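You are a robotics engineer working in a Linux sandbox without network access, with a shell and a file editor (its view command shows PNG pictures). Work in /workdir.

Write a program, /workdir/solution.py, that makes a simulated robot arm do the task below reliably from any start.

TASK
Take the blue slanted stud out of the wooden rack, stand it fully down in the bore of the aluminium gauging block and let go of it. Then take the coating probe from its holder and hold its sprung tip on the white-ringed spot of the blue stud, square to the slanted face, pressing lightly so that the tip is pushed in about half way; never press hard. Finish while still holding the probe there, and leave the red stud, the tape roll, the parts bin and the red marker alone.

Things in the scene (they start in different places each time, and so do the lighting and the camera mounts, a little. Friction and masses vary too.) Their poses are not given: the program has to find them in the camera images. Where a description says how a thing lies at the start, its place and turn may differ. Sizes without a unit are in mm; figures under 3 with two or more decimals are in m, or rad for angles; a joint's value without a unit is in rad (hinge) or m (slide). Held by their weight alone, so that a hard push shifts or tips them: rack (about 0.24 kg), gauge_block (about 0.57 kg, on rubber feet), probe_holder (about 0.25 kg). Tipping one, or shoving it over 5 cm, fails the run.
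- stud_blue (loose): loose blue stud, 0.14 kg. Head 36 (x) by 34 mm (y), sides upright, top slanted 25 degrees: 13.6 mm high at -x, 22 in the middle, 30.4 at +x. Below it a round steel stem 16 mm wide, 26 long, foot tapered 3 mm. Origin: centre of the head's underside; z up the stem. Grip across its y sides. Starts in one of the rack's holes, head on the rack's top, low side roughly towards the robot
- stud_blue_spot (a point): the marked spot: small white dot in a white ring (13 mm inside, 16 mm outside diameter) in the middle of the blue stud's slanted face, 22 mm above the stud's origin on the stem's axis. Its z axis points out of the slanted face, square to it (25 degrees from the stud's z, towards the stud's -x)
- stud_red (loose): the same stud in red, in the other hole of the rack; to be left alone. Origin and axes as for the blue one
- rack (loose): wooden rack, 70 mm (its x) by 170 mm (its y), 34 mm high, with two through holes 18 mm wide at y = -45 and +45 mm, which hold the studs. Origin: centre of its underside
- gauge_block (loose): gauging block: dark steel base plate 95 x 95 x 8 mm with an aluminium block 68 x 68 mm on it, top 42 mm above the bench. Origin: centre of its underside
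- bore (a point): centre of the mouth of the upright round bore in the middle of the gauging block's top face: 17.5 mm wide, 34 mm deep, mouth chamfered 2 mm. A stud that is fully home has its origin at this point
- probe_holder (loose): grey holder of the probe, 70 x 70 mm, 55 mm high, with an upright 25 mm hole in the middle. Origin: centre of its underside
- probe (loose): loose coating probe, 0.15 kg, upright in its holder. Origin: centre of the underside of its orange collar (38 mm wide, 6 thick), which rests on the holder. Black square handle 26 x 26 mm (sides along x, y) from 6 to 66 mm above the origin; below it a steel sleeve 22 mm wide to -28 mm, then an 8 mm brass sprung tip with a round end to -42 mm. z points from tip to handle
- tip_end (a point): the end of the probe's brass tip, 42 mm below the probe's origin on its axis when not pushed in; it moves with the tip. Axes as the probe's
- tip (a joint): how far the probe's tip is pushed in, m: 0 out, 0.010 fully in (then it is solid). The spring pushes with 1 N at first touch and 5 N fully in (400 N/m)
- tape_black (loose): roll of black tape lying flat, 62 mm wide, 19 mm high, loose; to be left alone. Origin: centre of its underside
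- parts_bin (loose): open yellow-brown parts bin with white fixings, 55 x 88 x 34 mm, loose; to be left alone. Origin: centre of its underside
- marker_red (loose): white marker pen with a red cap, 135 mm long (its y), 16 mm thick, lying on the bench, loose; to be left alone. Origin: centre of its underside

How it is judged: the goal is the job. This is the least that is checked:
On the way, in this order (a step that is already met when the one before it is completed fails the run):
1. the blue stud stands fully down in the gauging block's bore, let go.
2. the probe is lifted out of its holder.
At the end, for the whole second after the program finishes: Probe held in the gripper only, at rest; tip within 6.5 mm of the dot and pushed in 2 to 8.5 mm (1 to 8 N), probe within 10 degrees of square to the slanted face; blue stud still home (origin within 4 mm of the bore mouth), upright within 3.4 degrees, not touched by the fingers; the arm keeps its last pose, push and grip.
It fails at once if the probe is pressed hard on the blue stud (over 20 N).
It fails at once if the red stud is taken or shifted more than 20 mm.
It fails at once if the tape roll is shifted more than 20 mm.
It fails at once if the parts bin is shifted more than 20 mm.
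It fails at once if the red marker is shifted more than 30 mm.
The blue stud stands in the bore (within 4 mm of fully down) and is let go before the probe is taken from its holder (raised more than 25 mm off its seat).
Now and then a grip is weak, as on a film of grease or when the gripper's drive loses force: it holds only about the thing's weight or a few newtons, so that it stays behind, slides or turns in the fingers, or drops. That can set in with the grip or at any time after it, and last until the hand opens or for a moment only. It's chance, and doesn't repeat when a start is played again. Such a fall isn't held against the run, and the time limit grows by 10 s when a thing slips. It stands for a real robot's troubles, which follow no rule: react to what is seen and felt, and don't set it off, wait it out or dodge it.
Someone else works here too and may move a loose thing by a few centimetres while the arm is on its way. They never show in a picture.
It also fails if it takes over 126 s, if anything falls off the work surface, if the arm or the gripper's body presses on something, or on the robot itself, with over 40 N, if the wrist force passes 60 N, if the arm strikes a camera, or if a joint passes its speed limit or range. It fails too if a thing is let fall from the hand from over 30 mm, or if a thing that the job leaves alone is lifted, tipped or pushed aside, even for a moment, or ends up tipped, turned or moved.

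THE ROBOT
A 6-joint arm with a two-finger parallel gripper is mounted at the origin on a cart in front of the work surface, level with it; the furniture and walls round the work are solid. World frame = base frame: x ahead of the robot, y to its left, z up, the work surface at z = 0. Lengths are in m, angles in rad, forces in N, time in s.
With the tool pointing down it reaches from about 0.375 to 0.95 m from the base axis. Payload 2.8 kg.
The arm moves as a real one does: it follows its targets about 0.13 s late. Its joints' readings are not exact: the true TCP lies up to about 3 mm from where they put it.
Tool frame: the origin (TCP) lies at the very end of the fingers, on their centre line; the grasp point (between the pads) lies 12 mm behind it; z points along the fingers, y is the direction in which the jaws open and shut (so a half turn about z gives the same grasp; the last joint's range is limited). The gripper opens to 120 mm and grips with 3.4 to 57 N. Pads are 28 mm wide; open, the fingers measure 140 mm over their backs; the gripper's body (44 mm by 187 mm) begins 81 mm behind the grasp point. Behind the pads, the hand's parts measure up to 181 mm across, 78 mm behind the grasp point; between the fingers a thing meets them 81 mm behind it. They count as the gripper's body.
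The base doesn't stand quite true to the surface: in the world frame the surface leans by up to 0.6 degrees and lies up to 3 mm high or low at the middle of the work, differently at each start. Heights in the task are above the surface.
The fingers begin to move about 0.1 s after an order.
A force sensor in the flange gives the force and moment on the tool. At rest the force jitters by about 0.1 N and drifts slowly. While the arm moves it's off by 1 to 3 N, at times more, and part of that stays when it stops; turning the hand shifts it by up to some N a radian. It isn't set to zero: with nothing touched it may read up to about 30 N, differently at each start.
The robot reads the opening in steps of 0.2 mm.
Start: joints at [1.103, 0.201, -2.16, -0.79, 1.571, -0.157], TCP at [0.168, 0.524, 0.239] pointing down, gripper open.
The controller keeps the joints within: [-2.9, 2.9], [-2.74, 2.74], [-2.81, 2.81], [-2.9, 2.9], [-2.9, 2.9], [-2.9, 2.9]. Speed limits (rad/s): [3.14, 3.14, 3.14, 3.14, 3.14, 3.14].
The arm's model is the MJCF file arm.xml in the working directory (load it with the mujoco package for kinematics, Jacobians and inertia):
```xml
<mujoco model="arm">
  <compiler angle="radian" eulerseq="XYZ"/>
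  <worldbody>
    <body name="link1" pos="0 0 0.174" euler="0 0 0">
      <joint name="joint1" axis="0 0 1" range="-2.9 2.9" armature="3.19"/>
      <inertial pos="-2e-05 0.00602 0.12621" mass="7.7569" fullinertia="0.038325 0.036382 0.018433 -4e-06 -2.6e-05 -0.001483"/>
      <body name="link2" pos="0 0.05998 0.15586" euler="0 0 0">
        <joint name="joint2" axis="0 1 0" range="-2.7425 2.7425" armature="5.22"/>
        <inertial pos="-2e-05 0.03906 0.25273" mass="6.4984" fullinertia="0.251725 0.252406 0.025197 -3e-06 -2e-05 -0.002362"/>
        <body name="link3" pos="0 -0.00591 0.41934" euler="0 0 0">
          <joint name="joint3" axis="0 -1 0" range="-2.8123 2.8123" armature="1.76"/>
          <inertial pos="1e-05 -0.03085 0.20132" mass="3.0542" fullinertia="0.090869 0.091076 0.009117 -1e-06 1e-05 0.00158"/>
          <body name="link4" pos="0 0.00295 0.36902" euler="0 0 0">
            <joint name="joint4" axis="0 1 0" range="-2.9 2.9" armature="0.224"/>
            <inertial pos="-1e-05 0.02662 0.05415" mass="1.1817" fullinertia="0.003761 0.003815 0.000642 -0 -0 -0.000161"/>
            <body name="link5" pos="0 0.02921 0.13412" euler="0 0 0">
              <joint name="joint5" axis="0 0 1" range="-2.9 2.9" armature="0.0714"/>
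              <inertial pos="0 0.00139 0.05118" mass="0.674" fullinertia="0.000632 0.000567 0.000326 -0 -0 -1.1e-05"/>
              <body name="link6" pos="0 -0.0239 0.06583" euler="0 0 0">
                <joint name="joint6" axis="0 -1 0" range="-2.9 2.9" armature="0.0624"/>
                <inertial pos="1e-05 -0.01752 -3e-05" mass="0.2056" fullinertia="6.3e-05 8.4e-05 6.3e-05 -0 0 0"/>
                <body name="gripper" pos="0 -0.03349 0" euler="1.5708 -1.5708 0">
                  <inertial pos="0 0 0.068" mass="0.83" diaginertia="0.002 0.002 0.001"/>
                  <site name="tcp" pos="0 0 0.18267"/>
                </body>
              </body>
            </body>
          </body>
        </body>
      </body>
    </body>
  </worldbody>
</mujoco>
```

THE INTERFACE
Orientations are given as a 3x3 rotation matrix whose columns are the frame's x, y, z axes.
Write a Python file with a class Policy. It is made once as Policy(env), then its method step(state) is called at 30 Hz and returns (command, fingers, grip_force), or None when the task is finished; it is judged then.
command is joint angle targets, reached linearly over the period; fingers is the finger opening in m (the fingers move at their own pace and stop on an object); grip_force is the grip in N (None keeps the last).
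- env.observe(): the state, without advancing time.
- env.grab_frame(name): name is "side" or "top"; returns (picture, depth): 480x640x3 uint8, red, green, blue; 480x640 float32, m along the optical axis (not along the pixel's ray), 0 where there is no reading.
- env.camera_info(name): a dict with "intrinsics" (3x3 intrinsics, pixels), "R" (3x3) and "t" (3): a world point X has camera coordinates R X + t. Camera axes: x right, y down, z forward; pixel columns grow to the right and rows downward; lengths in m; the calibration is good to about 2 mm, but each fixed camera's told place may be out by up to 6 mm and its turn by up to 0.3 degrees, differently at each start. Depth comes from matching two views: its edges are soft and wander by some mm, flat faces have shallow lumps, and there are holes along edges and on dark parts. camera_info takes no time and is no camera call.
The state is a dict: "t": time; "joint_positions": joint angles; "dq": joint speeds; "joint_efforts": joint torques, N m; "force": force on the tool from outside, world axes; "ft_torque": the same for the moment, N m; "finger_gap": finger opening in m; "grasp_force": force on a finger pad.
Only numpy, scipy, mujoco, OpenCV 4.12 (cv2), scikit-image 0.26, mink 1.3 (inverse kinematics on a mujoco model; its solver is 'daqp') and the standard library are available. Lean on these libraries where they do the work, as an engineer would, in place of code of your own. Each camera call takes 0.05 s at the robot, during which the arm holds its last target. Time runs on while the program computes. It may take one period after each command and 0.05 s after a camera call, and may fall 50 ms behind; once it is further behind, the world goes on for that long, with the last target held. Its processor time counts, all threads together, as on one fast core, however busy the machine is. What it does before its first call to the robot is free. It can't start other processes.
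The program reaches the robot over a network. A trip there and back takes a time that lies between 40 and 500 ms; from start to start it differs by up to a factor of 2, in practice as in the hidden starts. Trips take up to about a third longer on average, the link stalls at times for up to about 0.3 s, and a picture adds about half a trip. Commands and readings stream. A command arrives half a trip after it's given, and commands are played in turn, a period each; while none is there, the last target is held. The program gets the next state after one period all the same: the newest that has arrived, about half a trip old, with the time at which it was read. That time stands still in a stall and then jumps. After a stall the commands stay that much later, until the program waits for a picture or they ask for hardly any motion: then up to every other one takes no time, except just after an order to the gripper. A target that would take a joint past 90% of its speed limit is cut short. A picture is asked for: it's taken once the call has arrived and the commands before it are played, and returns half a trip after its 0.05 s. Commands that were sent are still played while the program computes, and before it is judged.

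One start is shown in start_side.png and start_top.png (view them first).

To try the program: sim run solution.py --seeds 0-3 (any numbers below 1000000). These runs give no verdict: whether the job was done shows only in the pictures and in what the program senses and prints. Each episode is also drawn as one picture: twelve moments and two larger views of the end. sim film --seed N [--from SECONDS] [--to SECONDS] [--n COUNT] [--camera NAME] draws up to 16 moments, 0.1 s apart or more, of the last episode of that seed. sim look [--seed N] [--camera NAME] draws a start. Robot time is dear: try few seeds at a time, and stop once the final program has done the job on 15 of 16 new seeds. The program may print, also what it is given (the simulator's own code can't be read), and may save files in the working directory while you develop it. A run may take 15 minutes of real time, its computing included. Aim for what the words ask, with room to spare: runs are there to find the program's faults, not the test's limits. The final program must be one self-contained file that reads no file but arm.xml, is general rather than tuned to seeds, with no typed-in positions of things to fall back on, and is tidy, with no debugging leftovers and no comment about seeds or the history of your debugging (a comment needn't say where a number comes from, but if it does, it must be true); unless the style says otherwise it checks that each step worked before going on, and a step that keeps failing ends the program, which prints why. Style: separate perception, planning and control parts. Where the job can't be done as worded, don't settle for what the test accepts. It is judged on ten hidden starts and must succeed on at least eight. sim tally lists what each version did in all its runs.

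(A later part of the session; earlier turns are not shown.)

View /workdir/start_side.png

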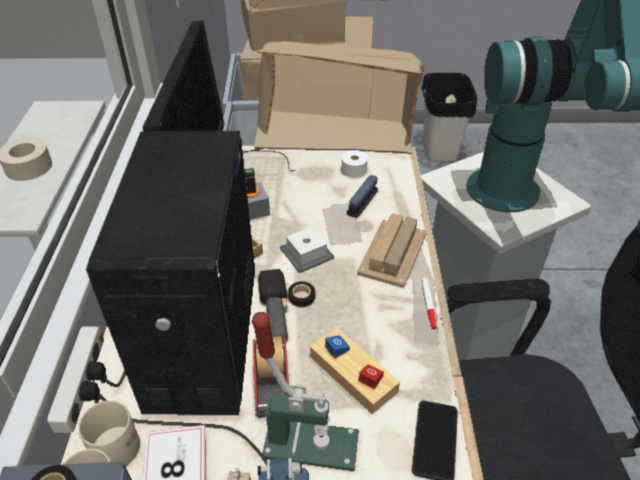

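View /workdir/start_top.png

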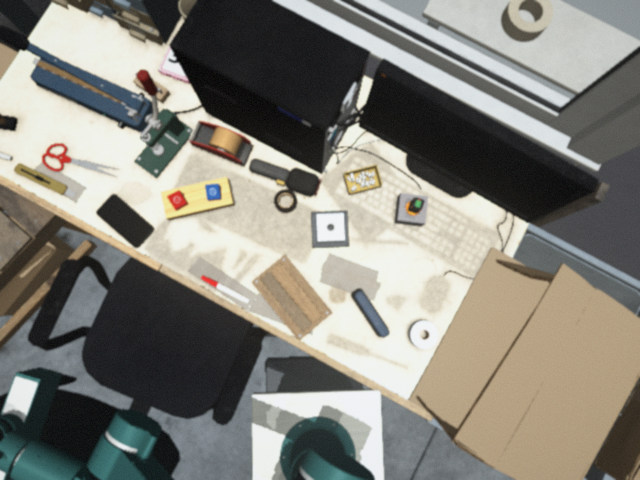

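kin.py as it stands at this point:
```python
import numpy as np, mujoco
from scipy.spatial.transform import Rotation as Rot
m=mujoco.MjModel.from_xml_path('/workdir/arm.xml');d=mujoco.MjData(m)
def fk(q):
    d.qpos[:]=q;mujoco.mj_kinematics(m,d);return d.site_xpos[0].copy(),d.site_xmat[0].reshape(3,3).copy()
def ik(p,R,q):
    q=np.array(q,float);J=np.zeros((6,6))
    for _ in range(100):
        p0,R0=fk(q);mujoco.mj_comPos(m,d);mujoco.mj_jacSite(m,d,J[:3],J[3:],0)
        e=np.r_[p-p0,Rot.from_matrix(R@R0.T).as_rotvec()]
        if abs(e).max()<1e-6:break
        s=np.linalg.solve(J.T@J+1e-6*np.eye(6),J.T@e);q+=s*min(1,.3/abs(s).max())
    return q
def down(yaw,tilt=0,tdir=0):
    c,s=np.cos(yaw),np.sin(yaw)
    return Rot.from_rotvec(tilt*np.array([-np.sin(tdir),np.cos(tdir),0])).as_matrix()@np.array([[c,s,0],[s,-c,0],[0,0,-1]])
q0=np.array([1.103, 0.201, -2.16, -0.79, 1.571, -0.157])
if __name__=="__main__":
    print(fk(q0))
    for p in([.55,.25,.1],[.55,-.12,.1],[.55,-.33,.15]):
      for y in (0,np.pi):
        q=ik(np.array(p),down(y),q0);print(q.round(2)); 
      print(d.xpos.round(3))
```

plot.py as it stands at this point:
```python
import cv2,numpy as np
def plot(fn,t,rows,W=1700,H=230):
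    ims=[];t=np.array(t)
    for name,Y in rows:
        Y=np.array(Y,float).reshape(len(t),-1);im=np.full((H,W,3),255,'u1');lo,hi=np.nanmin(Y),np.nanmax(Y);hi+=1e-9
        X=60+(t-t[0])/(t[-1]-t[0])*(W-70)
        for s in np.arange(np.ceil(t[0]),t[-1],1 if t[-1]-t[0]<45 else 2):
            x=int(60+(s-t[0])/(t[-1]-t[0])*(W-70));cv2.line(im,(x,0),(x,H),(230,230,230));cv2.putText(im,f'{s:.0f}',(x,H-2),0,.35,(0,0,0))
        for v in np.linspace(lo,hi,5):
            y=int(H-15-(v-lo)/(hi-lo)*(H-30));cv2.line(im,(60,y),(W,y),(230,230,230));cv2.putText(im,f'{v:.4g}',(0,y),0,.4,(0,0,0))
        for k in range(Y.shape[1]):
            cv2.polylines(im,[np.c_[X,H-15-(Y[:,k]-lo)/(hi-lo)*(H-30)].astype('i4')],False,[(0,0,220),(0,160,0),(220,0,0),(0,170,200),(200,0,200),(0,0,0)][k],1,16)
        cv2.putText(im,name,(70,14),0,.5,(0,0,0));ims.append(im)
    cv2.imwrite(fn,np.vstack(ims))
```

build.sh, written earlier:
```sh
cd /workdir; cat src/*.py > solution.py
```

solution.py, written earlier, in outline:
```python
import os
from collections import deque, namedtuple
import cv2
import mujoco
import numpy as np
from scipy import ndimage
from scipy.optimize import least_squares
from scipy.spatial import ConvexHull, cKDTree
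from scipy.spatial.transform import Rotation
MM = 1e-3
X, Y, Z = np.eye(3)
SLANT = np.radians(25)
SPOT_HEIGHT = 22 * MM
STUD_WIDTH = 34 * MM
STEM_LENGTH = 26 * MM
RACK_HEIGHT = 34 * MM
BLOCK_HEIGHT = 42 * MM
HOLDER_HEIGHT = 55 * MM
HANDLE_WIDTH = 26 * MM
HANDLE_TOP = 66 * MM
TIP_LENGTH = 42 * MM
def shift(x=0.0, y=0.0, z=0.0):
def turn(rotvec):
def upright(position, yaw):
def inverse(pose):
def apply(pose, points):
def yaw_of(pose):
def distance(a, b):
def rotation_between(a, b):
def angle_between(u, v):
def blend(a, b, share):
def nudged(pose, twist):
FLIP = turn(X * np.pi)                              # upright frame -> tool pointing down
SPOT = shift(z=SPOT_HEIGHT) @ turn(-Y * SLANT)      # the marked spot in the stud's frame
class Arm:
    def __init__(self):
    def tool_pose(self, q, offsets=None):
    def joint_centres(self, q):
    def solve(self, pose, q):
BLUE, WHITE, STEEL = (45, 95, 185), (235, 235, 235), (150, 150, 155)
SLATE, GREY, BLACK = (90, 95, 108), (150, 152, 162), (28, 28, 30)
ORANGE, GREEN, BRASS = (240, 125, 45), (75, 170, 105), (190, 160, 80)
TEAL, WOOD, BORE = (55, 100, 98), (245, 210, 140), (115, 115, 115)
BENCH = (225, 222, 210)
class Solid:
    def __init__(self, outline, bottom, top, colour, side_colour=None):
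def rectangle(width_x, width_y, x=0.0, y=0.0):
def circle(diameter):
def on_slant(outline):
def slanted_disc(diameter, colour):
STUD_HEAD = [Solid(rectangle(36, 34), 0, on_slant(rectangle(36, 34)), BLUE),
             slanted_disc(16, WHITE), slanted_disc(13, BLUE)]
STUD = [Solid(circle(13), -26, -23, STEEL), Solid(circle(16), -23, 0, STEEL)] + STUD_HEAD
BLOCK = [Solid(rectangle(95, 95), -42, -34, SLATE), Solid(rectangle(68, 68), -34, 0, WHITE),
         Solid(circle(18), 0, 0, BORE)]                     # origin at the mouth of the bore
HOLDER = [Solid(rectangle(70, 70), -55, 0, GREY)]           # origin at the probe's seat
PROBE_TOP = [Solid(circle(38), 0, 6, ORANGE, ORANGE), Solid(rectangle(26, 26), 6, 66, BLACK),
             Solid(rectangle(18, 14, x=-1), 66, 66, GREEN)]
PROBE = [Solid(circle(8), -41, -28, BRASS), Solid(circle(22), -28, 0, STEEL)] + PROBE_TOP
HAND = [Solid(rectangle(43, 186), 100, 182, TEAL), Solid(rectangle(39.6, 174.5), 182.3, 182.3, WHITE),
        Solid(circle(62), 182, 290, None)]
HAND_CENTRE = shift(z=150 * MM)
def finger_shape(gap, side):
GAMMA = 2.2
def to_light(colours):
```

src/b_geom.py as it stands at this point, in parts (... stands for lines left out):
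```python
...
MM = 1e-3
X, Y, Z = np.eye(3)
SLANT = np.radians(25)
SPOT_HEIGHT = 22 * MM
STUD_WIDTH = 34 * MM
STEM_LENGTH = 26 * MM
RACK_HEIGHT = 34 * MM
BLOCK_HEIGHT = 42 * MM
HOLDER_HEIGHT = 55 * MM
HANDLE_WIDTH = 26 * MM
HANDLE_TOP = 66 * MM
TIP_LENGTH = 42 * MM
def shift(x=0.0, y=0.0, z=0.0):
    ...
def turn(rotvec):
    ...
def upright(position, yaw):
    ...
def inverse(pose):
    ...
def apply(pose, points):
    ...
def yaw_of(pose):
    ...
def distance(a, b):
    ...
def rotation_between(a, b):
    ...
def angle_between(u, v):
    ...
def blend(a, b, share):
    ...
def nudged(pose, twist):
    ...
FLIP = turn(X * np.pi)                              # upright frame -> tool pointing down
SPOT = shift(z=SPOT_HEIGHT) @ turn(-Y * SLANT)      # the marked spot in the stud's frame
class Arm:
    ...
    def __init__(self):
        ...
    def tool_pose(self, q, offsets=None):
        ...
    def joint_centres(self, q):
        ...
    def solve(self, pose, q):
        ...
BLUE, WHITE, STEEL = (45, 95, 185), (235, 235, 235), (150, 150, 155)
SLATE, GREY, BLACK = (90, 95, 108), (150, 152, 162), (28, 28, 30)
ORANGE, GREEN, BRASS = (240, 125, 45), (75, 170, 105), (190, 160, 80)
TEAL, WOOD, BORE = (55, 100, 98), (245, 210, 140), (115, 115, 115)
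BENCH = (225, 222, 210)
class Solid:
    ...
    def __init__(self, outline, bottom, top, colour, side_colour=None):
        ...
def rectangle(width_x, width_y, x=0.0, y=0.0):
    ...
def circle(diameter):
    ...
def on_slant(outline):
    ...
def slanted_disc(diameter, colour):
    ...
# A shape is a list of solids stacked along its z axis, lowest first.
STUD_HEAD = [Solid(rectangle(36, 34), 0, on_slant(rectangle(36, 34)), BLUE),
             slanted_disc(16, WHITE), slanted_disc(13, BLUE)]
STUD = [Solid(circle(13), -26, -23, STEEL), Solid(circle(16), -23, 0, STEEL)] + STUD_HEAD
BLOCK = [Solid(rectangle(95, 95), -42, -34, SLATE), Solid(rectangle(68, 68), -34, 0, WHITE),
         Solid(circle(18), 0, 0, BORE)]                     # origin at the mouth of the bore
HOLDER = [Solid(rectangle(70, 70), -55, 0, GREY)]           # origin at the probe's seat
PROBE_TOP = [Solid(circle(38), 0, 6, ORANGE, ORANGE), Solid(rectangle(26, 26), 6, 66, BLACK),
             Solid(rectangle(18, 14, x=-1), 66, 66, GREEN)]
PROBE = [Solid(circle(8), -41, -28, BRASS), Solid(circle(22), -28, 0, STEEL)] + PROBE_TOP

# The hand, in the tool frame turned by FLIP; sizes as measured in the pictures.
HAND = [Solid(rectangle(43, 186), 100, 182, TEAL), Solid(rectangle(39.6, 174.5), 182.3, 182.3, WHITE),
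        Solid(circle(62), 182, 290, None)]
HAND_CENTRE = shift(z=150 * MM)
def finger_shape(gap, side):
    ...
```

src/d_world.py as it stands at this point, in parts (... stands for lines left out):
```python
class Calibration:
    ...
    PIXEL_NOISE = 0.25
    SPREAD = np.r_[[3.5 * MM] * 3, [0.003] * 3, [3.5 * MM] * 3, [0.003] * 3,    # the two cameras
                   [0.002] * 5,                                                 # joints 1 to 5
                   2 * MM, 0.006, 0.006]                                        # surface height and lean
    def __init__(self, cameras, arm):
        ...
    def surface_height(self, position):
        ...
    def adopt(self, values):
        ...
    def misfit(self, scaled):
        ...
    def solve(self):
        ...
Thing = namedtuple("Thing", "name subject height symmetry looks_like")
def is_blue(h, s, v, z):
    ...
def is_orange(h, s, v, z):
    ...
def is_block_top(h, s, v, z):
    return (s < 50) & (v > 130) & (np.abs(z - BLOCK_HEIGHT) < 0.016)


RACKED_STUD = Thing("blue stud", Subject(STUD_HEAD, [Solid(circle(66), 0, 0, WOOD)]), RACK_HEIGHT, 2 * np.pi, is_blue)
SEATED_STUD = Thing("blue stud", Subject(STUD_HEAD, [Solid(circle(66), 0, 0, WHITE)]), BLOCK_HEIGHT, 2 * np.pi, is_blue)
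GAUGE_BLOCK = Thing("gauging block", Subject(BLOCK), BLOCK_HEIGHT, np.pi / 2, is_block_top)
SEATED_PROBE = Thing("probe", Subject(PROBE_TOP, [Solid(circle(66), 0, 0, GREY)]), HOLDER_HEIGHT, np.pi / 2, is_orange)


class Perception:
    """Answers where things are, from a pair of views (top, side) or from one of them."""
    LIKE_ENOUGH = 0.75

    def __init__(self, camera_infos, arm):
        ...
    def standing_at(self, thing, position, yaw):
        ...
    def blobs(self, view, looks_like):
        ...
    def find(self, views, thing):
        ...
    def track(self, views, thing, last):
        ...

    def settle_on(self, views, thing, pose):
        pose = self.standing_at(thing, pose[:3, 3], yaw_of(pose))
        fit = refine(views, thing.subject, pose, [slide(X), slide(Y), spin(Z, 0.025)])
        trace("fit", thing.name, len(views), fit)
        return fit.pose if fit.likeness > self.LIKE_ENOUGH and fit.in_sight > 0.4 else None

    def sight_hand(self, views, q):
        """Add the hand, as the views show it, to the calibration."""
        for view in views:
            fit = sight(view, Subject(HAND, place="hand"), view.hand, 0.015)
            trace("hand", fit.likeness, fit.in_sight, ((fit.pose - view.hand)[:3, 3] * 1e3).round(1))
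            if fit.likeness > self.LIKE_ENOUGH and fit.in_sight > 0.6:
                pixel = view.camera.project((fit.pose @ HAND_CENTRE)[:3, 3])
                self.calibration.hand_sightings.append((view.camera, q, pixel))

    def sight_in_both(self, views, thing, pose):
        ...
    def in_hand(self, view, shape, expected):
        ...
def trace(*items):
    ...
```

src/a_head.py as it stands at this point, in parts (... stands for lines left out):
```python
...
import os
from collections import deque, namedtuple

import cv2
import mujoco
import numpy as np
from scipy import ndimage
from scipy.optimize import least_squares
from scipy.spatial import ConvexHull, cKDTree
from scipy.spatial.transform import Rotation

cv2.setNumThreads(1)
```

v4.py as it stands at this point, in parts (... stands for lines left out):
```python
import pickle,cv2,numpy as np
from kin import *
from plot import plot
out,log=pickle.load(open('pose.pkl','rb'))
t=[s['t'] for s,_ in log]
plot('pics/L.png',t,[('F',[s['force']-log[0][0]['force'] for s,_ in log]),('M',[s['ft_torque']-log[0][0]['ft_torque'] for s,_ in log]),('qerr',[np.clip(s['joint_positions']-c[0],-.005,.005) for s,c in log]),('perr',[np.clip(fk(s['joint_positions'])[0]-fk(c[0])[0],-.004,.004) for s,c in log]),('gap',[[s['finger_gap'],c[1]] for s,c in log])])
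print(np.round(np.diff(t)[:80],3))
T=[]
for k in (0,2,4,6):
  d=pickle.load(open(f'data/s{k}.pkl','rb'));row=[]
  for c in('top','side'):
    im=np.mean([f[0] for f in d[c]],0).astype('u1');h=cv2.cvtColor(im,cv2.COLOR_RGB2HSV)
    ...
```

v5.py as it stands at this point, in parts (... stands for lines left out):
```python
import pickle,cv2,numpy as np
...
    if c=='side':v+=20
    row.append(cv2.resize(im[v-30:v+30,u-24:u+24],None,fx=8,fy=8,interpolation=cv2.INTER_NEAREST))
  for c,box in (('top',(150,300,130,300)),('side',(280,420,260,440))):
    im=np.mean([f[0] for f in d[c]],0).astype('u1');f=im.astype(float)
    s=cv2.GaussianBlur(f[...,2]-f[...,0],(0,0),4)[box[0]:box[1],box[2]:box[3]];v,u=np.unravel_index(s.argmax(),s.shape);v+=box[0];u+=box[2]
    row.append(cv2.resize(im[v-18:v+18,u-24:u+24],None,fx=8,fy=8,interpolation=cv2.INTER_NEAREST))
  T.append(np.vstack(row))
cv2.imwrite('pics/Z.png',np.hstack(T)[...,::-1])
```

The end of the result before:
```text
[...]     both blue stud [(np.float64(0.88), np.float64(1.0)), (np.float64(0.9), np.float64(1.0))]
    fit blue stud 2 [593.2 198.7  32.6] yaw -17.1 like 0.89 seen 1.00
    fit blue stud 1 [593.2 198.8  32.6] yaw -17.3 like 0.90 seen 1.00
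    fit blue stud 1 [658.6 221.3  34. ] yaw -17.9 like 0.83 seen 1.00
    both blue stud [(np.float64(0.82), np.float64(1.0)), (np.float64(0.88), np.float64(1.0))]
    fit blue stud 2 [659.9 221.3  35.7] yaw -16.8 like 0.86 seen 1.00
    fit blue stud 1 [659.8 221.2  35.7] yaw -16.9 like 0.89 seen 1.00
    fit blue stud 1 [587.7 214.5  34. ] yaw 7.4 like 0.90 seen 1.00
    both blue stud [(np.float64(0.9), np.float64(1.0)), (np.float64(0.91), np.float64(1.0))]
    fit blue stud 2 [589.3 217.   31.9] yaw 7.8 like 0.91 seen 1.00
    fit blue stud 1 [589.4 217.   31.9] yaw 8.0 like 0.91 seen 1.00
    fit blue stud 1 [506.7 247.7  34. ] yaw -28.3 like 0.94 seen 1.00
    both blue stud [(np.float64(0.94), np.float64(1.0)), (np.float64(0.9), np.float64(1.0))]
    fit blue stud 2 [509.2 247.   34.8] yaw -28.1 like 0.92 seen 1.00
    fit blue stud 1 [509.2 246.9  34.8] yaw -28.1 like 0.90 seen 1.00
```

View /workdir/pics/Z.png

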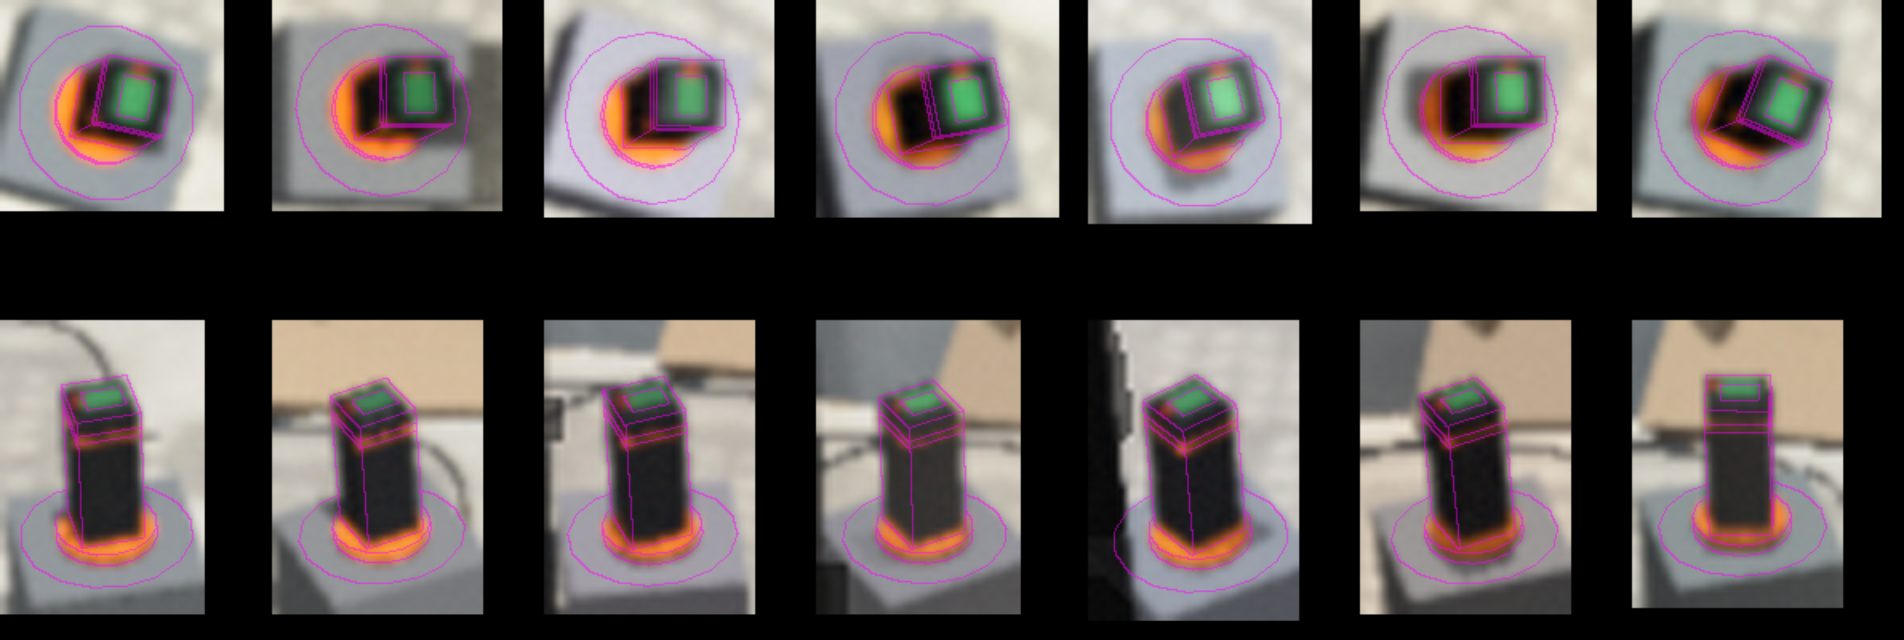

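```bash
cd /workdir; python - <<'E'
s=open('src/b_geom.py').read()
s=s.replace('''Solid(rectangle(26, 26), 6, 66, BLACK),
             Solid(rectangle(18, 14, x=-1), 66, 66, GREEN)]''','''Solid(rectangle(25, 25), 6, 64.5, BLACK),
             Solid(rectangle(15, 11, x=-1), 64.5, 64.5, GREEN)]     # handle and display as they look''')
open('src/b_geom.py','w').write(s)
s=open('src/d_world.py').read()
s=s.replace("HOLDER_HEIGHT, np.pi / 2, is_orange","HOLDER_HEIGHT, 2 * np.pi, is_orange")
s=s.replace('''    def sight_hand(self''','''    def obstacles(self, views, arm_points):
        """Points on all that stands on and round the surface, without the arm itself."""
        clouds = []
        for view in views:
            steady = ndimage.maximum_filter(view.depth, 3) - ndimage.minimum_filter(view.depth, 3) < 0.05
            clouds.append(view.points()[steady & (view.depth > 0)])
        cloud = np.vstack(clouds)
        radius = np.hypot(cloud[:, 0], cloud[:, 1])
        cloud = cloud[(cloud[:, 2] > 0.014) & (cloud[:, 2] < 0.7) & (radius > 0.25) & (radius < 1.0) & (cloud[:, 0] > 0)]
        cells = np.floor(cloud / 0.008).astype(np.int64) + 512
        _, index, count = np.unique(cells @ [1 << 20, 1 << 10, 1], return_index=True, return_counts=True)
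        cloud = cloud[index[count > 1]]
        return cloud[cKDTree(arm_points).query(cloud)[0] > 0.16]

    def sight_hand(self''')
open('src/d_world.py','w').write(s)
E
cat > src/e_plan.py <<'E'
# ======================================================================================
# Planning
# ======================================================================================

STUD_GRASP = shift(z=3.5 * MM) @ FLIP       # tool pose in the stud's frame
PROBE_GRASP_HEIGHT = 8.5 * MM               # fingertips just above the collar


class Planner:
    """Chooses tool poses and routes that the arm can reach and that keep clear of the obstacles."""
    AMPLE = 0.03        # more clearance than this earns nothing
    LEAST = 0.006
    BODY = np.array([[0, 0, -0.137], [0.022, 0.094, 0.047]])    # centre and half sizes, tool frame

    def __init__(self, arm):
        self.arm = arm
        self.set_obstacles(np.full((1, 3), 10.0))

    def set_obstacles(self, points):
        self.points, self.tree = points, cKDTree(points)

    def forget(self, pose, radius):
        """Drop the points of a thing that the hand is meant to reach, or that has gone."""
        self.set_obstacles(self.points[np.linalg.norm(self.points[:, :2] - pose[:2, 3], axis=1) > radius])

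    def arm_points(self, q):
        """Points along the arm's middle line, from the elbow to the fingertips."""
        line = np.vstack([self.arm.joint_centres(q), self.arm.tool_pose(q)[:3, 3]])
        return np.vstack([np.linspace(a, b, 5) for a, b in zip(line, line[1:])])

    def box_clearance(self, tool, centre, half):
        nearby = self.tree.query_ball_point(apply(tool, centre), np.linalg.norm(half) + self.AMPLE)
        outside = np.abs(apply(inverse(tool), self.points[nearby]) - centre) - half
        gaps = np.linalg.norm(np.maximum(outside, 0), axis=1) + np.minimum(outside.max(1), 0)
        return gaps.min(initial=self.AMPLE)

    def clearance(self, tool, q):
        """Room round the hand's body and the arm with the tool at that pose; negative if out of reach."""
        q = self.arm.solve(tool, q)
        if q is None:
            return -1.0
        links = self.arm_points(q)[:-5]
        radii = np.repeat([0.075, 0.05, 0.04, 0.035], 5)
        return min(self.box_clearance(tool, *self.BODY), (self.tree.query(links)[0] - radii).min())

    def choose(self, candidates, q):
        """The best of (tool pose, cost) pairs; a cost of 1 weighs as much as 10 mm of clearance."""
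        rated = [(self.clearance(tool, q), cost, tool) for tool, cost in candidates]
        rated = [entry for entry in rated if entry[0] > self.LEAST]
        if not rated:
            raise StepFailed("no pose of the hand is clear of the surroundings")
        best = max(rated, key=lambda entry: entry[0] / 0.01 - entry[1])
        trace("choose", best[0] * 1e3, best[1], len(rated))
        return best[2]

    def route(self, q, goal, height):
        """Waypoints to the goal: up to the height, across (nearer the base if need be) and down."""
        start = self.arm.tool_pose(q)
        first, last = (shift(z=max(0.0, height - pose[2, 3])) @ pose for pose in (start, goal))
        options = []
        for detour in (0.0, 0.05, 0.1, 0.15):
            middle = blend(first, last, 0.5)
            middle[:2, 3] *= 1 - detour / np.linalg.norm(middle[:2, 3])
            room = min(self.clearance(blend(a, b, share), q)
                       for a, b in ((first, middle), (middle, last)) for share in (0.2, 0.4, 0.6, 0.8, 1.0))
            options.append((room - 0.05 * detour, [first] + [middle] * (detour > 0) + [last, goal]))
            if room > 0.02:
                break
        room, waypoints = max(options, key=lambda option: option[0])
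        trace("route", room * 1e3, len(options))
        if room < 0:
            raise StepFailed("no clear way to the next pose")
        return waypoints

    def stand_off(self, target, height, yaw=0.0):
        """A tool pose on the robot's side of the target, from which the hand hides it from neither camera."""
        return upright([target[0, 3] - 0.11, target[1, 3], height], yaw) @ FLIP

    def stud_grasp(self, stud, q):
        tools = [stud @ turn(Z * half_turn) @ STUD_GRASP for half_turn in (0, np.pi)]
        return self.choose([(tool, abs(yaw_of(tool))) for tool in tools], q)

    def stud_placement(self, bore, held, eye, q):
        """Tool pose that stands the stud in the bore with its slant towards the robot, turned so that
        the camera at `eye` looks past the near finger."""
        to_eye = eye - bore[:3, 3]
        wanted = np.arctan2(to_eye[1], to_eye[0]) - np.radians(45)
        return self.choose([(upright(bore[:3, 3], wanted + change) @ inverse(held), 2 * abs(change))
                            for change in np.radians([0, -15, 15, -30, -45])], q)

    def probe_grasp(self, probe, q):
        """Across either pair of the handle's sides, leaning about the jaws' axis if room is short."""
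        candidates = []
        for quarter in range(4):
            for lean in np.radians([0, -12, 12, -24, 24]):
                height = PROBE_GRASP_HEIGHT + 0.014 * abs(np.sin(lean))
                tool = probe @ turn(Z * quarter * np.pi / 2) @ shift(0.012 * np.sin(-lean), 0, height) @ turn(Y * lean) @ FLIP
                candidates.append((tool, 0.3 * abs(yaw_of(tool)) + 5 * abs(lean)))
        return self.choose(candidates, q)

    def probe_placement(self, spot, held, q):
        """Tool pose with the probe square on the spot and just touching it. A finger under the leaning
        probe is preferred: then its weight does not twist it in the grip."""
        candidates = []
        for roll in np.radians(np.arange(0, 360, 15)):
            tool = spot @ turn(Z * roll) @ shift(z=TIP_LENGTH) @ inverse(held)
            candidates.append((tool, 1.5 * abs(tool[:3, 1] @ spot[:3, 1]) + 0.3 * abs(yaw_of(tool))))
        return self.choose(candidates, q)


E
cat > src/f_ctrl.py <<'E'
# ======================================================================================
# Control
# ======================================================================================

RATE = 30


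class StepFailed(Exception):
    """A step did not do what it should have."""


class LostGrip(StepFailed):
    """The fingers no longer hold anything."""


class Robot:
    """Motion, gripper and camera primitives: generators that yield one command per period."""

    def __init__(self, env, arm, cameras):
        self.env, self.arm, self.cameras = env, arm, cameras
        self.history = deque(maxlen=RATE)
        self.update(env.observe())
        self.target = np.array(self.state["joint_positions"], float)
        self.opening, self.grip = self.state["finger_gap"], 25.0
        self.held_width = None

    def update(self, state):
        self.state = state
        self.history.append(state)

    def pose(self):
        return self.arm.tool_pose(self.target)

    def measured_pose(self):
        return self.arm.tool_pose(self.state["joint_positions"])

    def force(self, samples=3):
        return np.mean([state["force"] for state in list(self.history)[-samples:]], axis=0)

    def tick(self):
        yield self.target.copy(), self.opening, self.grip
        if self.held_width and self.state["finger_gap"] < self.held_width - 6 * MM:
            self.held_width = None
            raise LostGrip("the thing slipped out of the fingers")

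    def wait(self, seconds):
        for _ in range(round(seconds * RATE)):
            yield from self.tick()

    def settle(self):
        """Wait until the arm is seen to have reached its target, or to have stopped short of it."""
        for count in range(2 * RATE):
            yield from self.tick()
            still = np.abs(self.state["dq"]).max() < 0.006
            if still and (distance(self.pose(), self.measured_pose()) < 0.7 * MM or count > RATE):
                return

    def command(self, pose):
        q = self.arm.solve(pose, self.target)
        if q is None or np.abs(q - self.target).max() > 2.5 / RATE:
            raise StepFailed("a pose is out of the arm's reach")
        self.target = q
        yield from self.tick()

    def move(self, goal, speed=0.2):
        """A smooth straight move; `speed` is the mean speed."""
        start = self.pose()
        length, angle = distance(start, goal), np.linalg.norm(rotation_between(start, goal))
        if length < 0.05 * MM and angle < 1e-3:
            return
        steps = int(RATE * max(length / speed, angle / 0.9, np.sqrt(length / 0.15))) + 3
        for u in np.arange(1, steps + 1) / steps:
            yield from self.command(blend(start, goal, u ** 3 * (10 - 15 * u + 6 * u ** 2)))

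    def follow(self, waypoints, speed=0.2):
        for waypoint in waypoints:
            yield from self.move(waypoint, speed)

    def creep(self, goal, speed, limit, zero=None):
        """Move at a steady speed until the force against the motion passes the limit.

        Returns True on such a touch; the target is then drawn back to where it was felt.
        """
        start, zero = self.pose(), self.force(6) if zero is None else zero
        length = distance(start, goal)
        ahead = (goal[:3, 3] - start[:3, 3]) / max(length, 1e-9)
        steps = int(RATE * length / speed) + 1
        for count in range(1, steps + 2 * RATE):
            yield from self.command(blend(start, goal, min(1.0, count / steps)))
            if (zero - self.force(2)) @ ahead > limit:
                felt = np.clip((self.measured_pose()[:3, 3] - start[:3, 3]) @ ahead / length, 0, 1)
                trace("touch", felt * length * 1e3, "of", length * 1e3, (self.force(2) - zero).round(1))
                yield from self.command(blend(start, goal, felt))
                return True
            if count > steps and distance(goal, self.measured_pose()) < 0.7 * MM:
                break
        return False

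    def open_to(self, opening):
        self.opening, self.held_width = opening, None
        for _ in range(2 * RATE):
            yield from self.tick()
            if abs(self.state["finger_gap"] - opening) < 2 * MM:
                return

    def close_on(self, width):
        """Close gently on a thing of that width and make sure that it is there."""
        while self.opening > width - 4 * MM:
            self.opening -= (0.08 if self.opening > width + 10 * MM else 0.025) / RATE
            yield from self.tick()
        self.opening = 0.0
        for _ in range(2 * RATE):
            yield from self.tick()
            gaps = [state["finger_gap"] for state in list(self.history)[-8:]]
            if self.state["grasp_force"] > 0.7 * self.grip and np.ptp(gaps) < 0.3 * MM:
                break
        trace("closed", self.state["finger_gap"] * 1e3, self.state["grasp_force"])
        if abs(self.state["finger_gap"] - width) > 2.5 * MM:
            raise StepFailed(f"the fingers closed to {self.state['finger_gap'] / MM:.0f} mm, not {width / MM:.0f} mm")
        self.held_width = width

    def look(self, *names):
        """Views from the named cameras, taken at rest."""
        yield from self.settle()
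        frames = [self.env.grab_frame(name) for name in names]
        self.update(self.env.observe())
        tool, gap = self.measured_pose(), self.state["finger_gap"]
        views = [View(self.cameras[name], *frame, tool, gap) for name, frame in zip(names, frames)]
        record(names, frames, self.state)
        return views


def record(*items):
    pass


class Job:
    """The task, step by step."""
    PUSH = 5 * MM

    def __init__(self, env):
        self.arm = Arm()
        self.perception = Perception([env.camera_info(name) for name in ("top", "side")], self.arm)
        self.planner = Planner(self.arm)
        self.robot = Robot(env, self.arm, dict(zip(("top", "side"), self.perception.cameras)))
        self.poses = {}

    def go(self, goal, height, speed=0.2):
        yield from self.robot.follow(self.planner.route(self.robot.target, goal, height), speed)

    def observe(self, *things):
        """Look with both cameras, improve the calibration and bring the things' poses up to date."""
        views = yield from self.robot.look("top", "side")
        q = self.robot.state["joint_positions"]
        self.perception.sight_hand(views, q)
        self.perception.calibration.solve()
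        for view in views:
            view.hand = self.arm.tool_pose(q) @ FLIP
        cal = self.perception.calibration
        trace("t", self.robot.state["t"], "cal", (cal.values * 1e3).round(1).tolist(), np.abs(cal.misfit(cal.values / cal.SPREAD)[20:]).max())
        for thing in things:
            pose = self.perception.track(views, thing, self.poses[thing.name])
            if pose is None:
                raise StepFailed(f"the {thing.name} is not to be seen")
            self.poses[thing.name] = pose
        return views

    def survey(self):
        views = yield from self.robot.look("top", "side")
        for thing in (RACKED_STUD, GAUGE_BLOCK, SEATED_PROBE):
            self.poses[thing.name] = pose = self.perception.find(views, thing)
            if pose is None:
                raise StepFailed(f"the {thing.name} is not to be seen")
            self.perception.sight_in_both(views, thing, pose)
        self.perception.calibration.middle = self.poses[GAUGE_BLOCK.name][:2, 3]
        self.perception.calibration.solve()
        self.planner.set_obstacles(self.perception.obstacles(views, self.planner.arm_points(self.robot.target)))
        self.planner.forget(self.poses[SEATED_PROBE.name], 0.05)

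    def run(self):
        robot, planner, poses = self.robot, self.planner, self.poses
        yield from self.survey()
        robot.opening = 0.06
        yield from self.go(planner.stand_off(poses["blue stud"], 0.22, 0.4), 0.2, 0.3)
        yield from self.observe()
        yield from self.go(planner.stand_off(poses["blue stud"], 0.11), 0.11)
        yield from self.observe(RACKED_STUD)
        grasp = planner.stud_grasp(poses["blue stud"], robot.target)
        yield from self.go(shift(z=0.04) @ grasp, 0.1)
        yield from self.observe(RACKED_STUD)
        grasp = planner.stud_grasp(poses["blue stud"], robot.target)
        yield from robot.move(shift(z=0.04) @ grasp)
        yield from robot.creep(grasp, 0.03, 8)
        yield from self.observe(RACKED_STUD)
        yield from robot.close_on(STUD_WIDTH)
        held = inverse(robot.measured_pose()) @ poses["blue stud"]
        trace("held", (held[:3, 3] * 1e3).round(1))
        held = shift(held[0, 3], 0, held[2, 3]) @ FLIP @ turn(Z * np.pi * (held[0, 0] < 0))
        yield from robot.move(shift(z=0.04) @ robot.pose(), 0.05)
        views = yield from self.observe(GAUGE_BLOCK)
        self.perception.in_hand(views[1], STUD, held)
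        eye = self.perception.cameras[1].centre
        place = planner.stud_placement(poses["gauging block"], held, eye, robot.target)
        yield from self.go(shift(z=0.04) @ place, 0.12)
        views = yield from self.observe(GAUGE_BLOCK)
        self.perception.in_hand(views[1], STUD, held)
        place = planner.stud_placement(poses["gauging block"], held, eye, robot.target)
        yield from robot.move(shift(z=0.03) @ place)
        yield from robot.settle()
        zero = robot.force(6)
        yield from robot.creep(shift(z=0.018) @ place, 0.008, 6, zero)
        yield from robot.creep(shift(z=0.003) @ place, 0.02, 6, zero)
        yield from robot.creep(shift(z=-0.004) @ place, 0.003, 4, zero)
        yield from robot.settle()
        poses["blue stud"] = robot.measured_pose() @ held
        trace("felt", (poses["blue stud"][:3, 3] * 1e3).round(1))
        yield from robot.open_to(0.056)
        yield from self.go(planner.stand_off(poses["blue stud"], 0.15), 0.15)
        yield from self.observe(SEATED_STUD, GAUGE_BLOCK, SEATED_PROBE)
        yield from self.go(planner.stand_off(poses["probe"], 0.16), 0.16)
        yield from self.observe(SEATED_PROBE)
        grasp = planner.probe_grasp(poses["probe"], robot.target)
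        yield from self.go(shift(z=0.075) @ grasp, 0.15)
        try:
            yield from self.observe(SEATED_PROBE)
        except StepFailed:
            pass
        grasp = planner.probe_grasp(poses["probe"], robot.target)
        yield from robot.move(shift(z=0.075) @ grasp)
        yield from robot.creep(grasp, 0.03, 8)
        yield from robot.close_on(HANDLE_WIDTH)
        held = inverse(grasp) @ poses["probe"]
        yield from robot.move(shift(z=0.06) @ robot.pose(), 0.05)
        views = yield from self.observe(SEATED_STUD)
        self.perception.in_hand(views[1], PROBE, held)
        spot = poses["blue stud"] @ SPOT
        touch = planner.probe_placement(spot, held, robot.target)
        yield from self.go(shift(*spot[:3, 2] * 0.02) @ touch, 0.16, 0.15)
        views = yield from self.observe(SEATED_STUD)
        self.perception.in_hand(views[1], PROBE, held)
        spot = poses["blue stud"] @ SPOT
        touch = planner.probe_placement(spot, held, robot.target)
        yield from robot.move(shift(*spot[:3, 2] * 0.004) @ touch)
        yield from robot.wait(1.5)
        zero = robot.force(12)
        yield from robot.creep(shift(*spot[:3, 2] * -self.PUSH) @ touch, 0.003, 6, zero)
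        yield from robot.wait(1.5)
        trace("press", (robot.force(12) - zero) @ spot[:3, :3])
        views = yield from self.observe()
        self.perception.in_hand(views[1], PROBE, held)


class Policy:
    def __init__(self, env):
        self.job = Job(env)
        self.commands = self.job.run()

    def step(self, state):
        self.job.robot.update(state)
        try:
            return next(self.commands, None)
        except StepFailed as failure:
            print(f"Stopped: {failure}")
            return None
E
cat > dev.py <<'E'
import sys,os,pickle,traceback,time
sys.path.insert(0,'/workdir')
import numpy as np
import solution as S
LOG={'ticks':[],'shots':[]}
S.record=lambda names,frames,st:LOG['shots'].append((names,frames,st,P.job.perception.calibration.values.copy(),P.job.perception.calibration.middle.copy()))
class Policy(S.Policy):
    def __init__(s,env):
        global P;P=s
        LOG['ticks'].clear();LOG['shots'].clear()
        super().__init__(env);LOG['info']=[env.camera_info(c) for c in('top','side')]
    def step(s,st):
        try:r=super().step(st)
        except Exception: print(traceback.format_exc());r=None
        if r is None:
            os.makedirs('/workdir/logs',exist_ok=True);k=len(os.listdir('/workdir/logs'));pickle.dump(LOG,open(f'/workdir/logs/{k}.pkl','wb'));print('log',k)
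        else:LOG['ticks'].append((st,r))
        return r
E
sed -i 's/^from scipy.spatial import ConvexHull, cKDTree/from scipy.spatial import cKDTree/' src/a_head.py
sh build.sh; time sim run dev.py --seeds 0
```

```text
seed 0: ran (15.59 s, 1.61 s of it while the program computed)
  peaks (forces smoothed over 0.04 s; joint_speed as a share of its limit): {'wrist_N': 1.34, 'joint_speed': 0.3}
  printed:
        fit blue stud 1 [520.5 201.8  34. ] yaw -13.2 like 0.93 seen 1.00
        both blue stud [(np.float64(0.93), np.float64(1.0)), (np.float64(0.92), np.float64(1.0))]
        fit gauging block 1 [589.9 -86.5  42. ] yaw 31.2 like 0.95 seen 1.00
        both gauging block [(np.float64(0.95), np.float64(1.0)), (np.float64(0.94), np.float64(1.0))]
        fit probe 1 [ 506.4 -227.    55. ] yaw -12.1 like 0.93 seen 1.00
        both probe [(np.float64(0.93), np.float64(1.0)), (np.float64(0.95), np.float64(1.0))]
        route 30.0 1
        hand 0.87 0.97 [2.4 0.8 0.4]
        hand 0.98 1.0 [ 1.5 -0.5 -0.2]
        t 5.15 cal [-2.9, -0.3, -1.7, -0.1, 2.5, 0.8, 0.6, -0.1, 1.5, -1.9, -0.3, -0.0, -0.1, -0.2, 0.5, -0.2, -0.0, -0.5, -0.6, 1.8] 0.88
        route 30.0 1
        hand 0.75 0.99 [0.1 0.2 0. ]
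        hand 0.99 1.0 [ 0.2  0.4 -0.4]
        t 7.79 cal [-2.7, -0.1, -1.6, -0.2, 2.7, 0.6, 0.2, -0.6, 1.1, -2.1, -0.2, 0.1, -0.1, -0.2, 1.0, -0.1, 0.0, 0.1, -0.9, 2.2] 0.93
        fit blue stud 2 [513.9 201.   34.8] yaw -12.3 like 0.92 seen 1.00
        choose 30.0 0.21 2
        route 30.0 1
        hand 0.82 0.98 [ 0.2 -0.4  0. ]
        hand 0.99 1.0 [ 0.3  0.1 -0.2]
        t 10.78 cal [-2.5, -0.3, -2.0, 0.1, 2.7, 0.8, -0.3, -1.2, 0.8, -1.9, -0.2, 0.2, -0.1, -0.1, 1.2, -0.1, 0.0, 0.4, -1.0, 2.5] 0.94
        fit blue stud 2 [512.6 201.1  35.2] yaw -12.1 like 0.82 seen 0.54
        choose 30.0 0.21 1
        hand 0.81 0.98 [-0.2 -0.2 -0. ]
        hand 0.99 1.0 [ 0.   0.2 -0.2]
        t 13.99 cal [-2.6, -0.3, -2.1, 0.3, 2.5, 0.8, -0.4, -1.3, 0.5, -2.1, -0.3, 0.1, -0.1, 0.1, 1.3, -0.1, 0.0, 0.6, -1.1, 2.6] 0.97
        fit blue stud 2 [513.1 204.6  35.4] yaw -5.5 like 0.94 seen 0.27
    Stopped: the blue stud is not to be seen
    log 0
seed 0 drawn, picture: /workdir/pics/film_10_0.png
1 run

real	0m25.800s
user	0m0.027s
sys	0m0.004s
```

```bash
cd /workdir; python - <<'E'
s=open('src/f_ctrl.py').read()
s=s.replace('''8)
        yield from self.observe(RACKED_STUD)
''','''8)
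        yield from self.observe()
''')
open('src/f_ctrl.py','w').write(s)
E
cat > pl.py <<'E'
import pickle,sys,numpy as np
from kin import fk
from plot import plot
L=pickle.load(open(f'logs/{sys.argv[1]}.pkl','rb'))['ticks']
if len(sys.argv)>2:L=[l for l in L if float(sys.argv[2])<l[0]['t']<float(sys.argv[3])]
t=[s['t'] for s,_ in L]
plot('pics/L.png',t,[('F',[s['force']-L[0][0]['force'] for s,_ in L]),('M',[s['ft_torque']-L[0][0]['ft_torque'] for s,_ in L]),('z',[[fk(s['joint_positions'])[0][2],fk(c[0])[0][2]] for s,c in L]),('perr',[np.clip(fk(s['joint_positions'])[0]-fk(c[0])[0],-.004,.004) for s,c in L]),('gap',[[s['finger_gap'],s['grasp_force']/1000] for s,c in L])])
E
sh build.sh; sim run dev.py --seeds 0 | grep -v -e ' cal ' -e both; python pl.py 1
```

View /workdir/pics/L.png

```text
seed 0: ran (24.42 s, 2.08 s of it while the program computed)
  peaks (forces smoothed over 0.04 s; joint_speed as a share of its limit): {'wrist_N': 2.86, 'joint_speed': 0.41}
  printed:
        fit blue stud 1 [520.5 201.8  34. ] yaw -13.2 like 0.93 seen 1.00
        fit gauging block 1 [589.9 -86.5  42. ] yaw 31.2 like 0.95 seen 1.00
        fit probe 1 [ 506.4 -227.    55. ] yaw -12.1 like 0.93 seen 1.00
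        route 30.0 1
        hand 0.87 0.96 [2.5 0.7 0.4]
        hand 0.98 1.0 [ 1.5 -0.5 -0.2]
        route 30.0 1
        hand 0.75 1.0 [0.1 0.3 0. ]
        hand 0.99 1.0 [ 0.2  0.4 -0.4]
        fit blue stud 2 [513.8 200.9  34.7] yaw -12.6 like 0.92 seen 1.00
        choose 30.0 0.22 2
        route 30.0 1
        hand 0.82 0.98 [ 0.2 -0.5  0. ]
        hand 0.99 1.0 [ 0.2  0.1 -0.2]
        fit blue stud 2 [512.7 201.   35.1] yaw -12.0 like 0.82 seen 0.54
        choose 30.0 0.21 1
        hand 0.81 0.98 [-0.3 -0.2 -0. ]
        hand 0.99 1.0 [-0.   0.2 -0.2]
        closed 33.84 24.95
        held [0.2 0.6 3.5]
        hand 0.83 0.98 [-0.  -0.2 -0. ]
        hand 0.99 1.0 [ 0. -0. -0.]
        fit gauging block 2 [583.3 -86.   42.6] yaw 31.6 like 0.94 seen 1.00
        held 0.9 0.94 [ 0.6  0.  -1.5] -0.8
        choose 30.0 0.0 5
        route 30.0 1
        hand 0.96 0.87 [-1.2 -1.  -0.2]
        hand 0.99 1.0 [-0.3  0.3 -0.1]
        fit gauging block 2 [ 583.  -208.1   43. ] yaw 9.1 like 0.30 seen 0.85
    Stopped: the gauging block is not to be seen
    log 1
seed 0 drawn, picture: /workdir/pics/film_11_0.png
1 run
```

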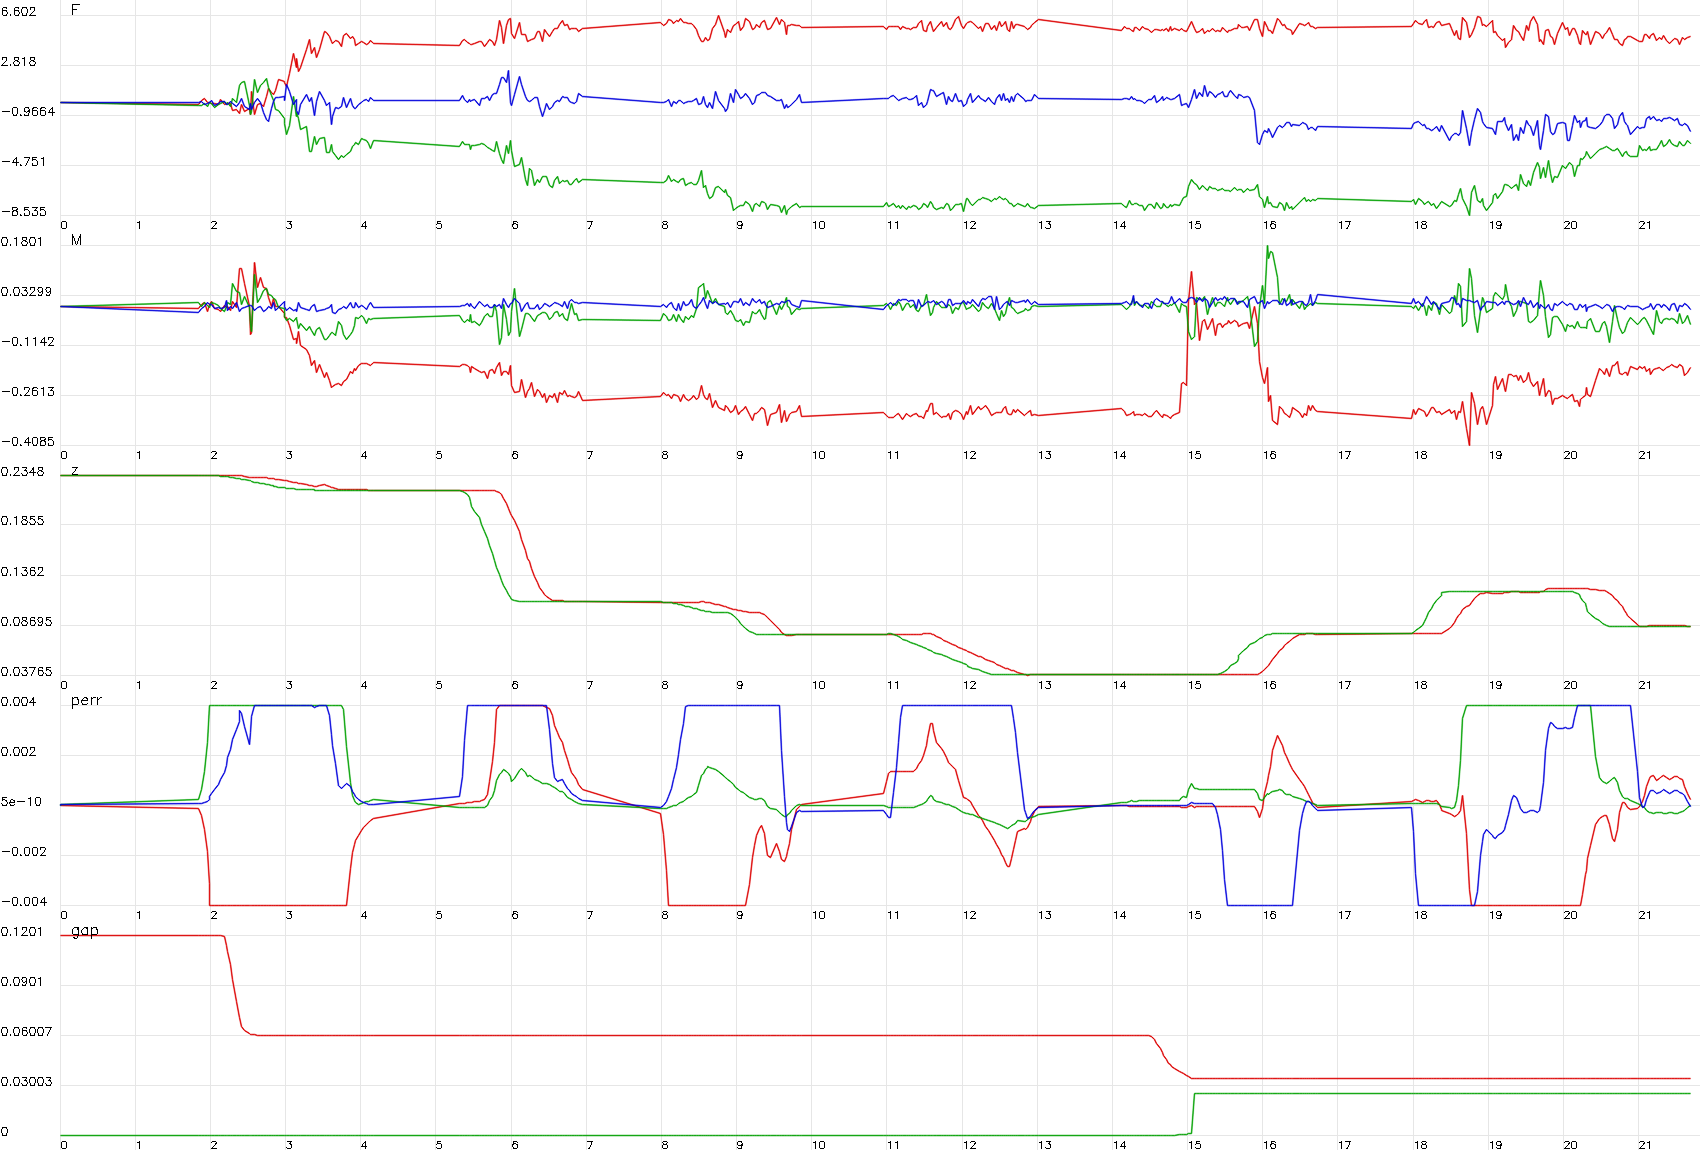

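```bash
cd /workdir; cat > sh.py <<'E'
from solution import *
import pickle,sys
def load(k):
    L=pickle.load(open(f'logs/{k}.pkl','rb'));arm=Arm();P=Perception(L['info'],arm)
    def views(i):
        names,frames,st,vals,mid=L['shots'][i];P.calibration.middle=mid;P.calibration.adopt(vals)
        C=dict(zip(('top','side'),P.cameras));return [View(C[n],*f,arm.tool_pose(st['joint_positions']),st['finger_gap']) for n,f in zip(names,frames)]
    return L,P,views
if __name__=="__main__":
    L,P,views=load(sys.argv[1]);T=[];s=float(sys.argv[3]) if len(sys.argv)>3 else 4
    for i in eval(sys.argv[2]):
        for v in views(i):
            uv=v.camera.project(v.hand[:3,3]);M=np.array([[s,0,230-s*uv[0]],[0,s,200-s*uv[1]]])
            im=cv2.warpAffine(v.picture,M,(460,460),flags=cv2.INTER_CUBIC);cv2.putText(im,f"{i} t={L['shots'][i][2]['t']:.1f}",(5,20),0,.6,(255,0,255),2);T.append(im)
    while len(T)%4:T.append(T[0]*0)
    cv2.imwrite('pics/Z.png',np.vstack([np.hstack(T[i:i+4]) for i in range(0,len(T),4)])[...,::-1])
E
python sh.py 1 "[-4,-3,-2,-1]"
```

View /workdir/pics/Z.png

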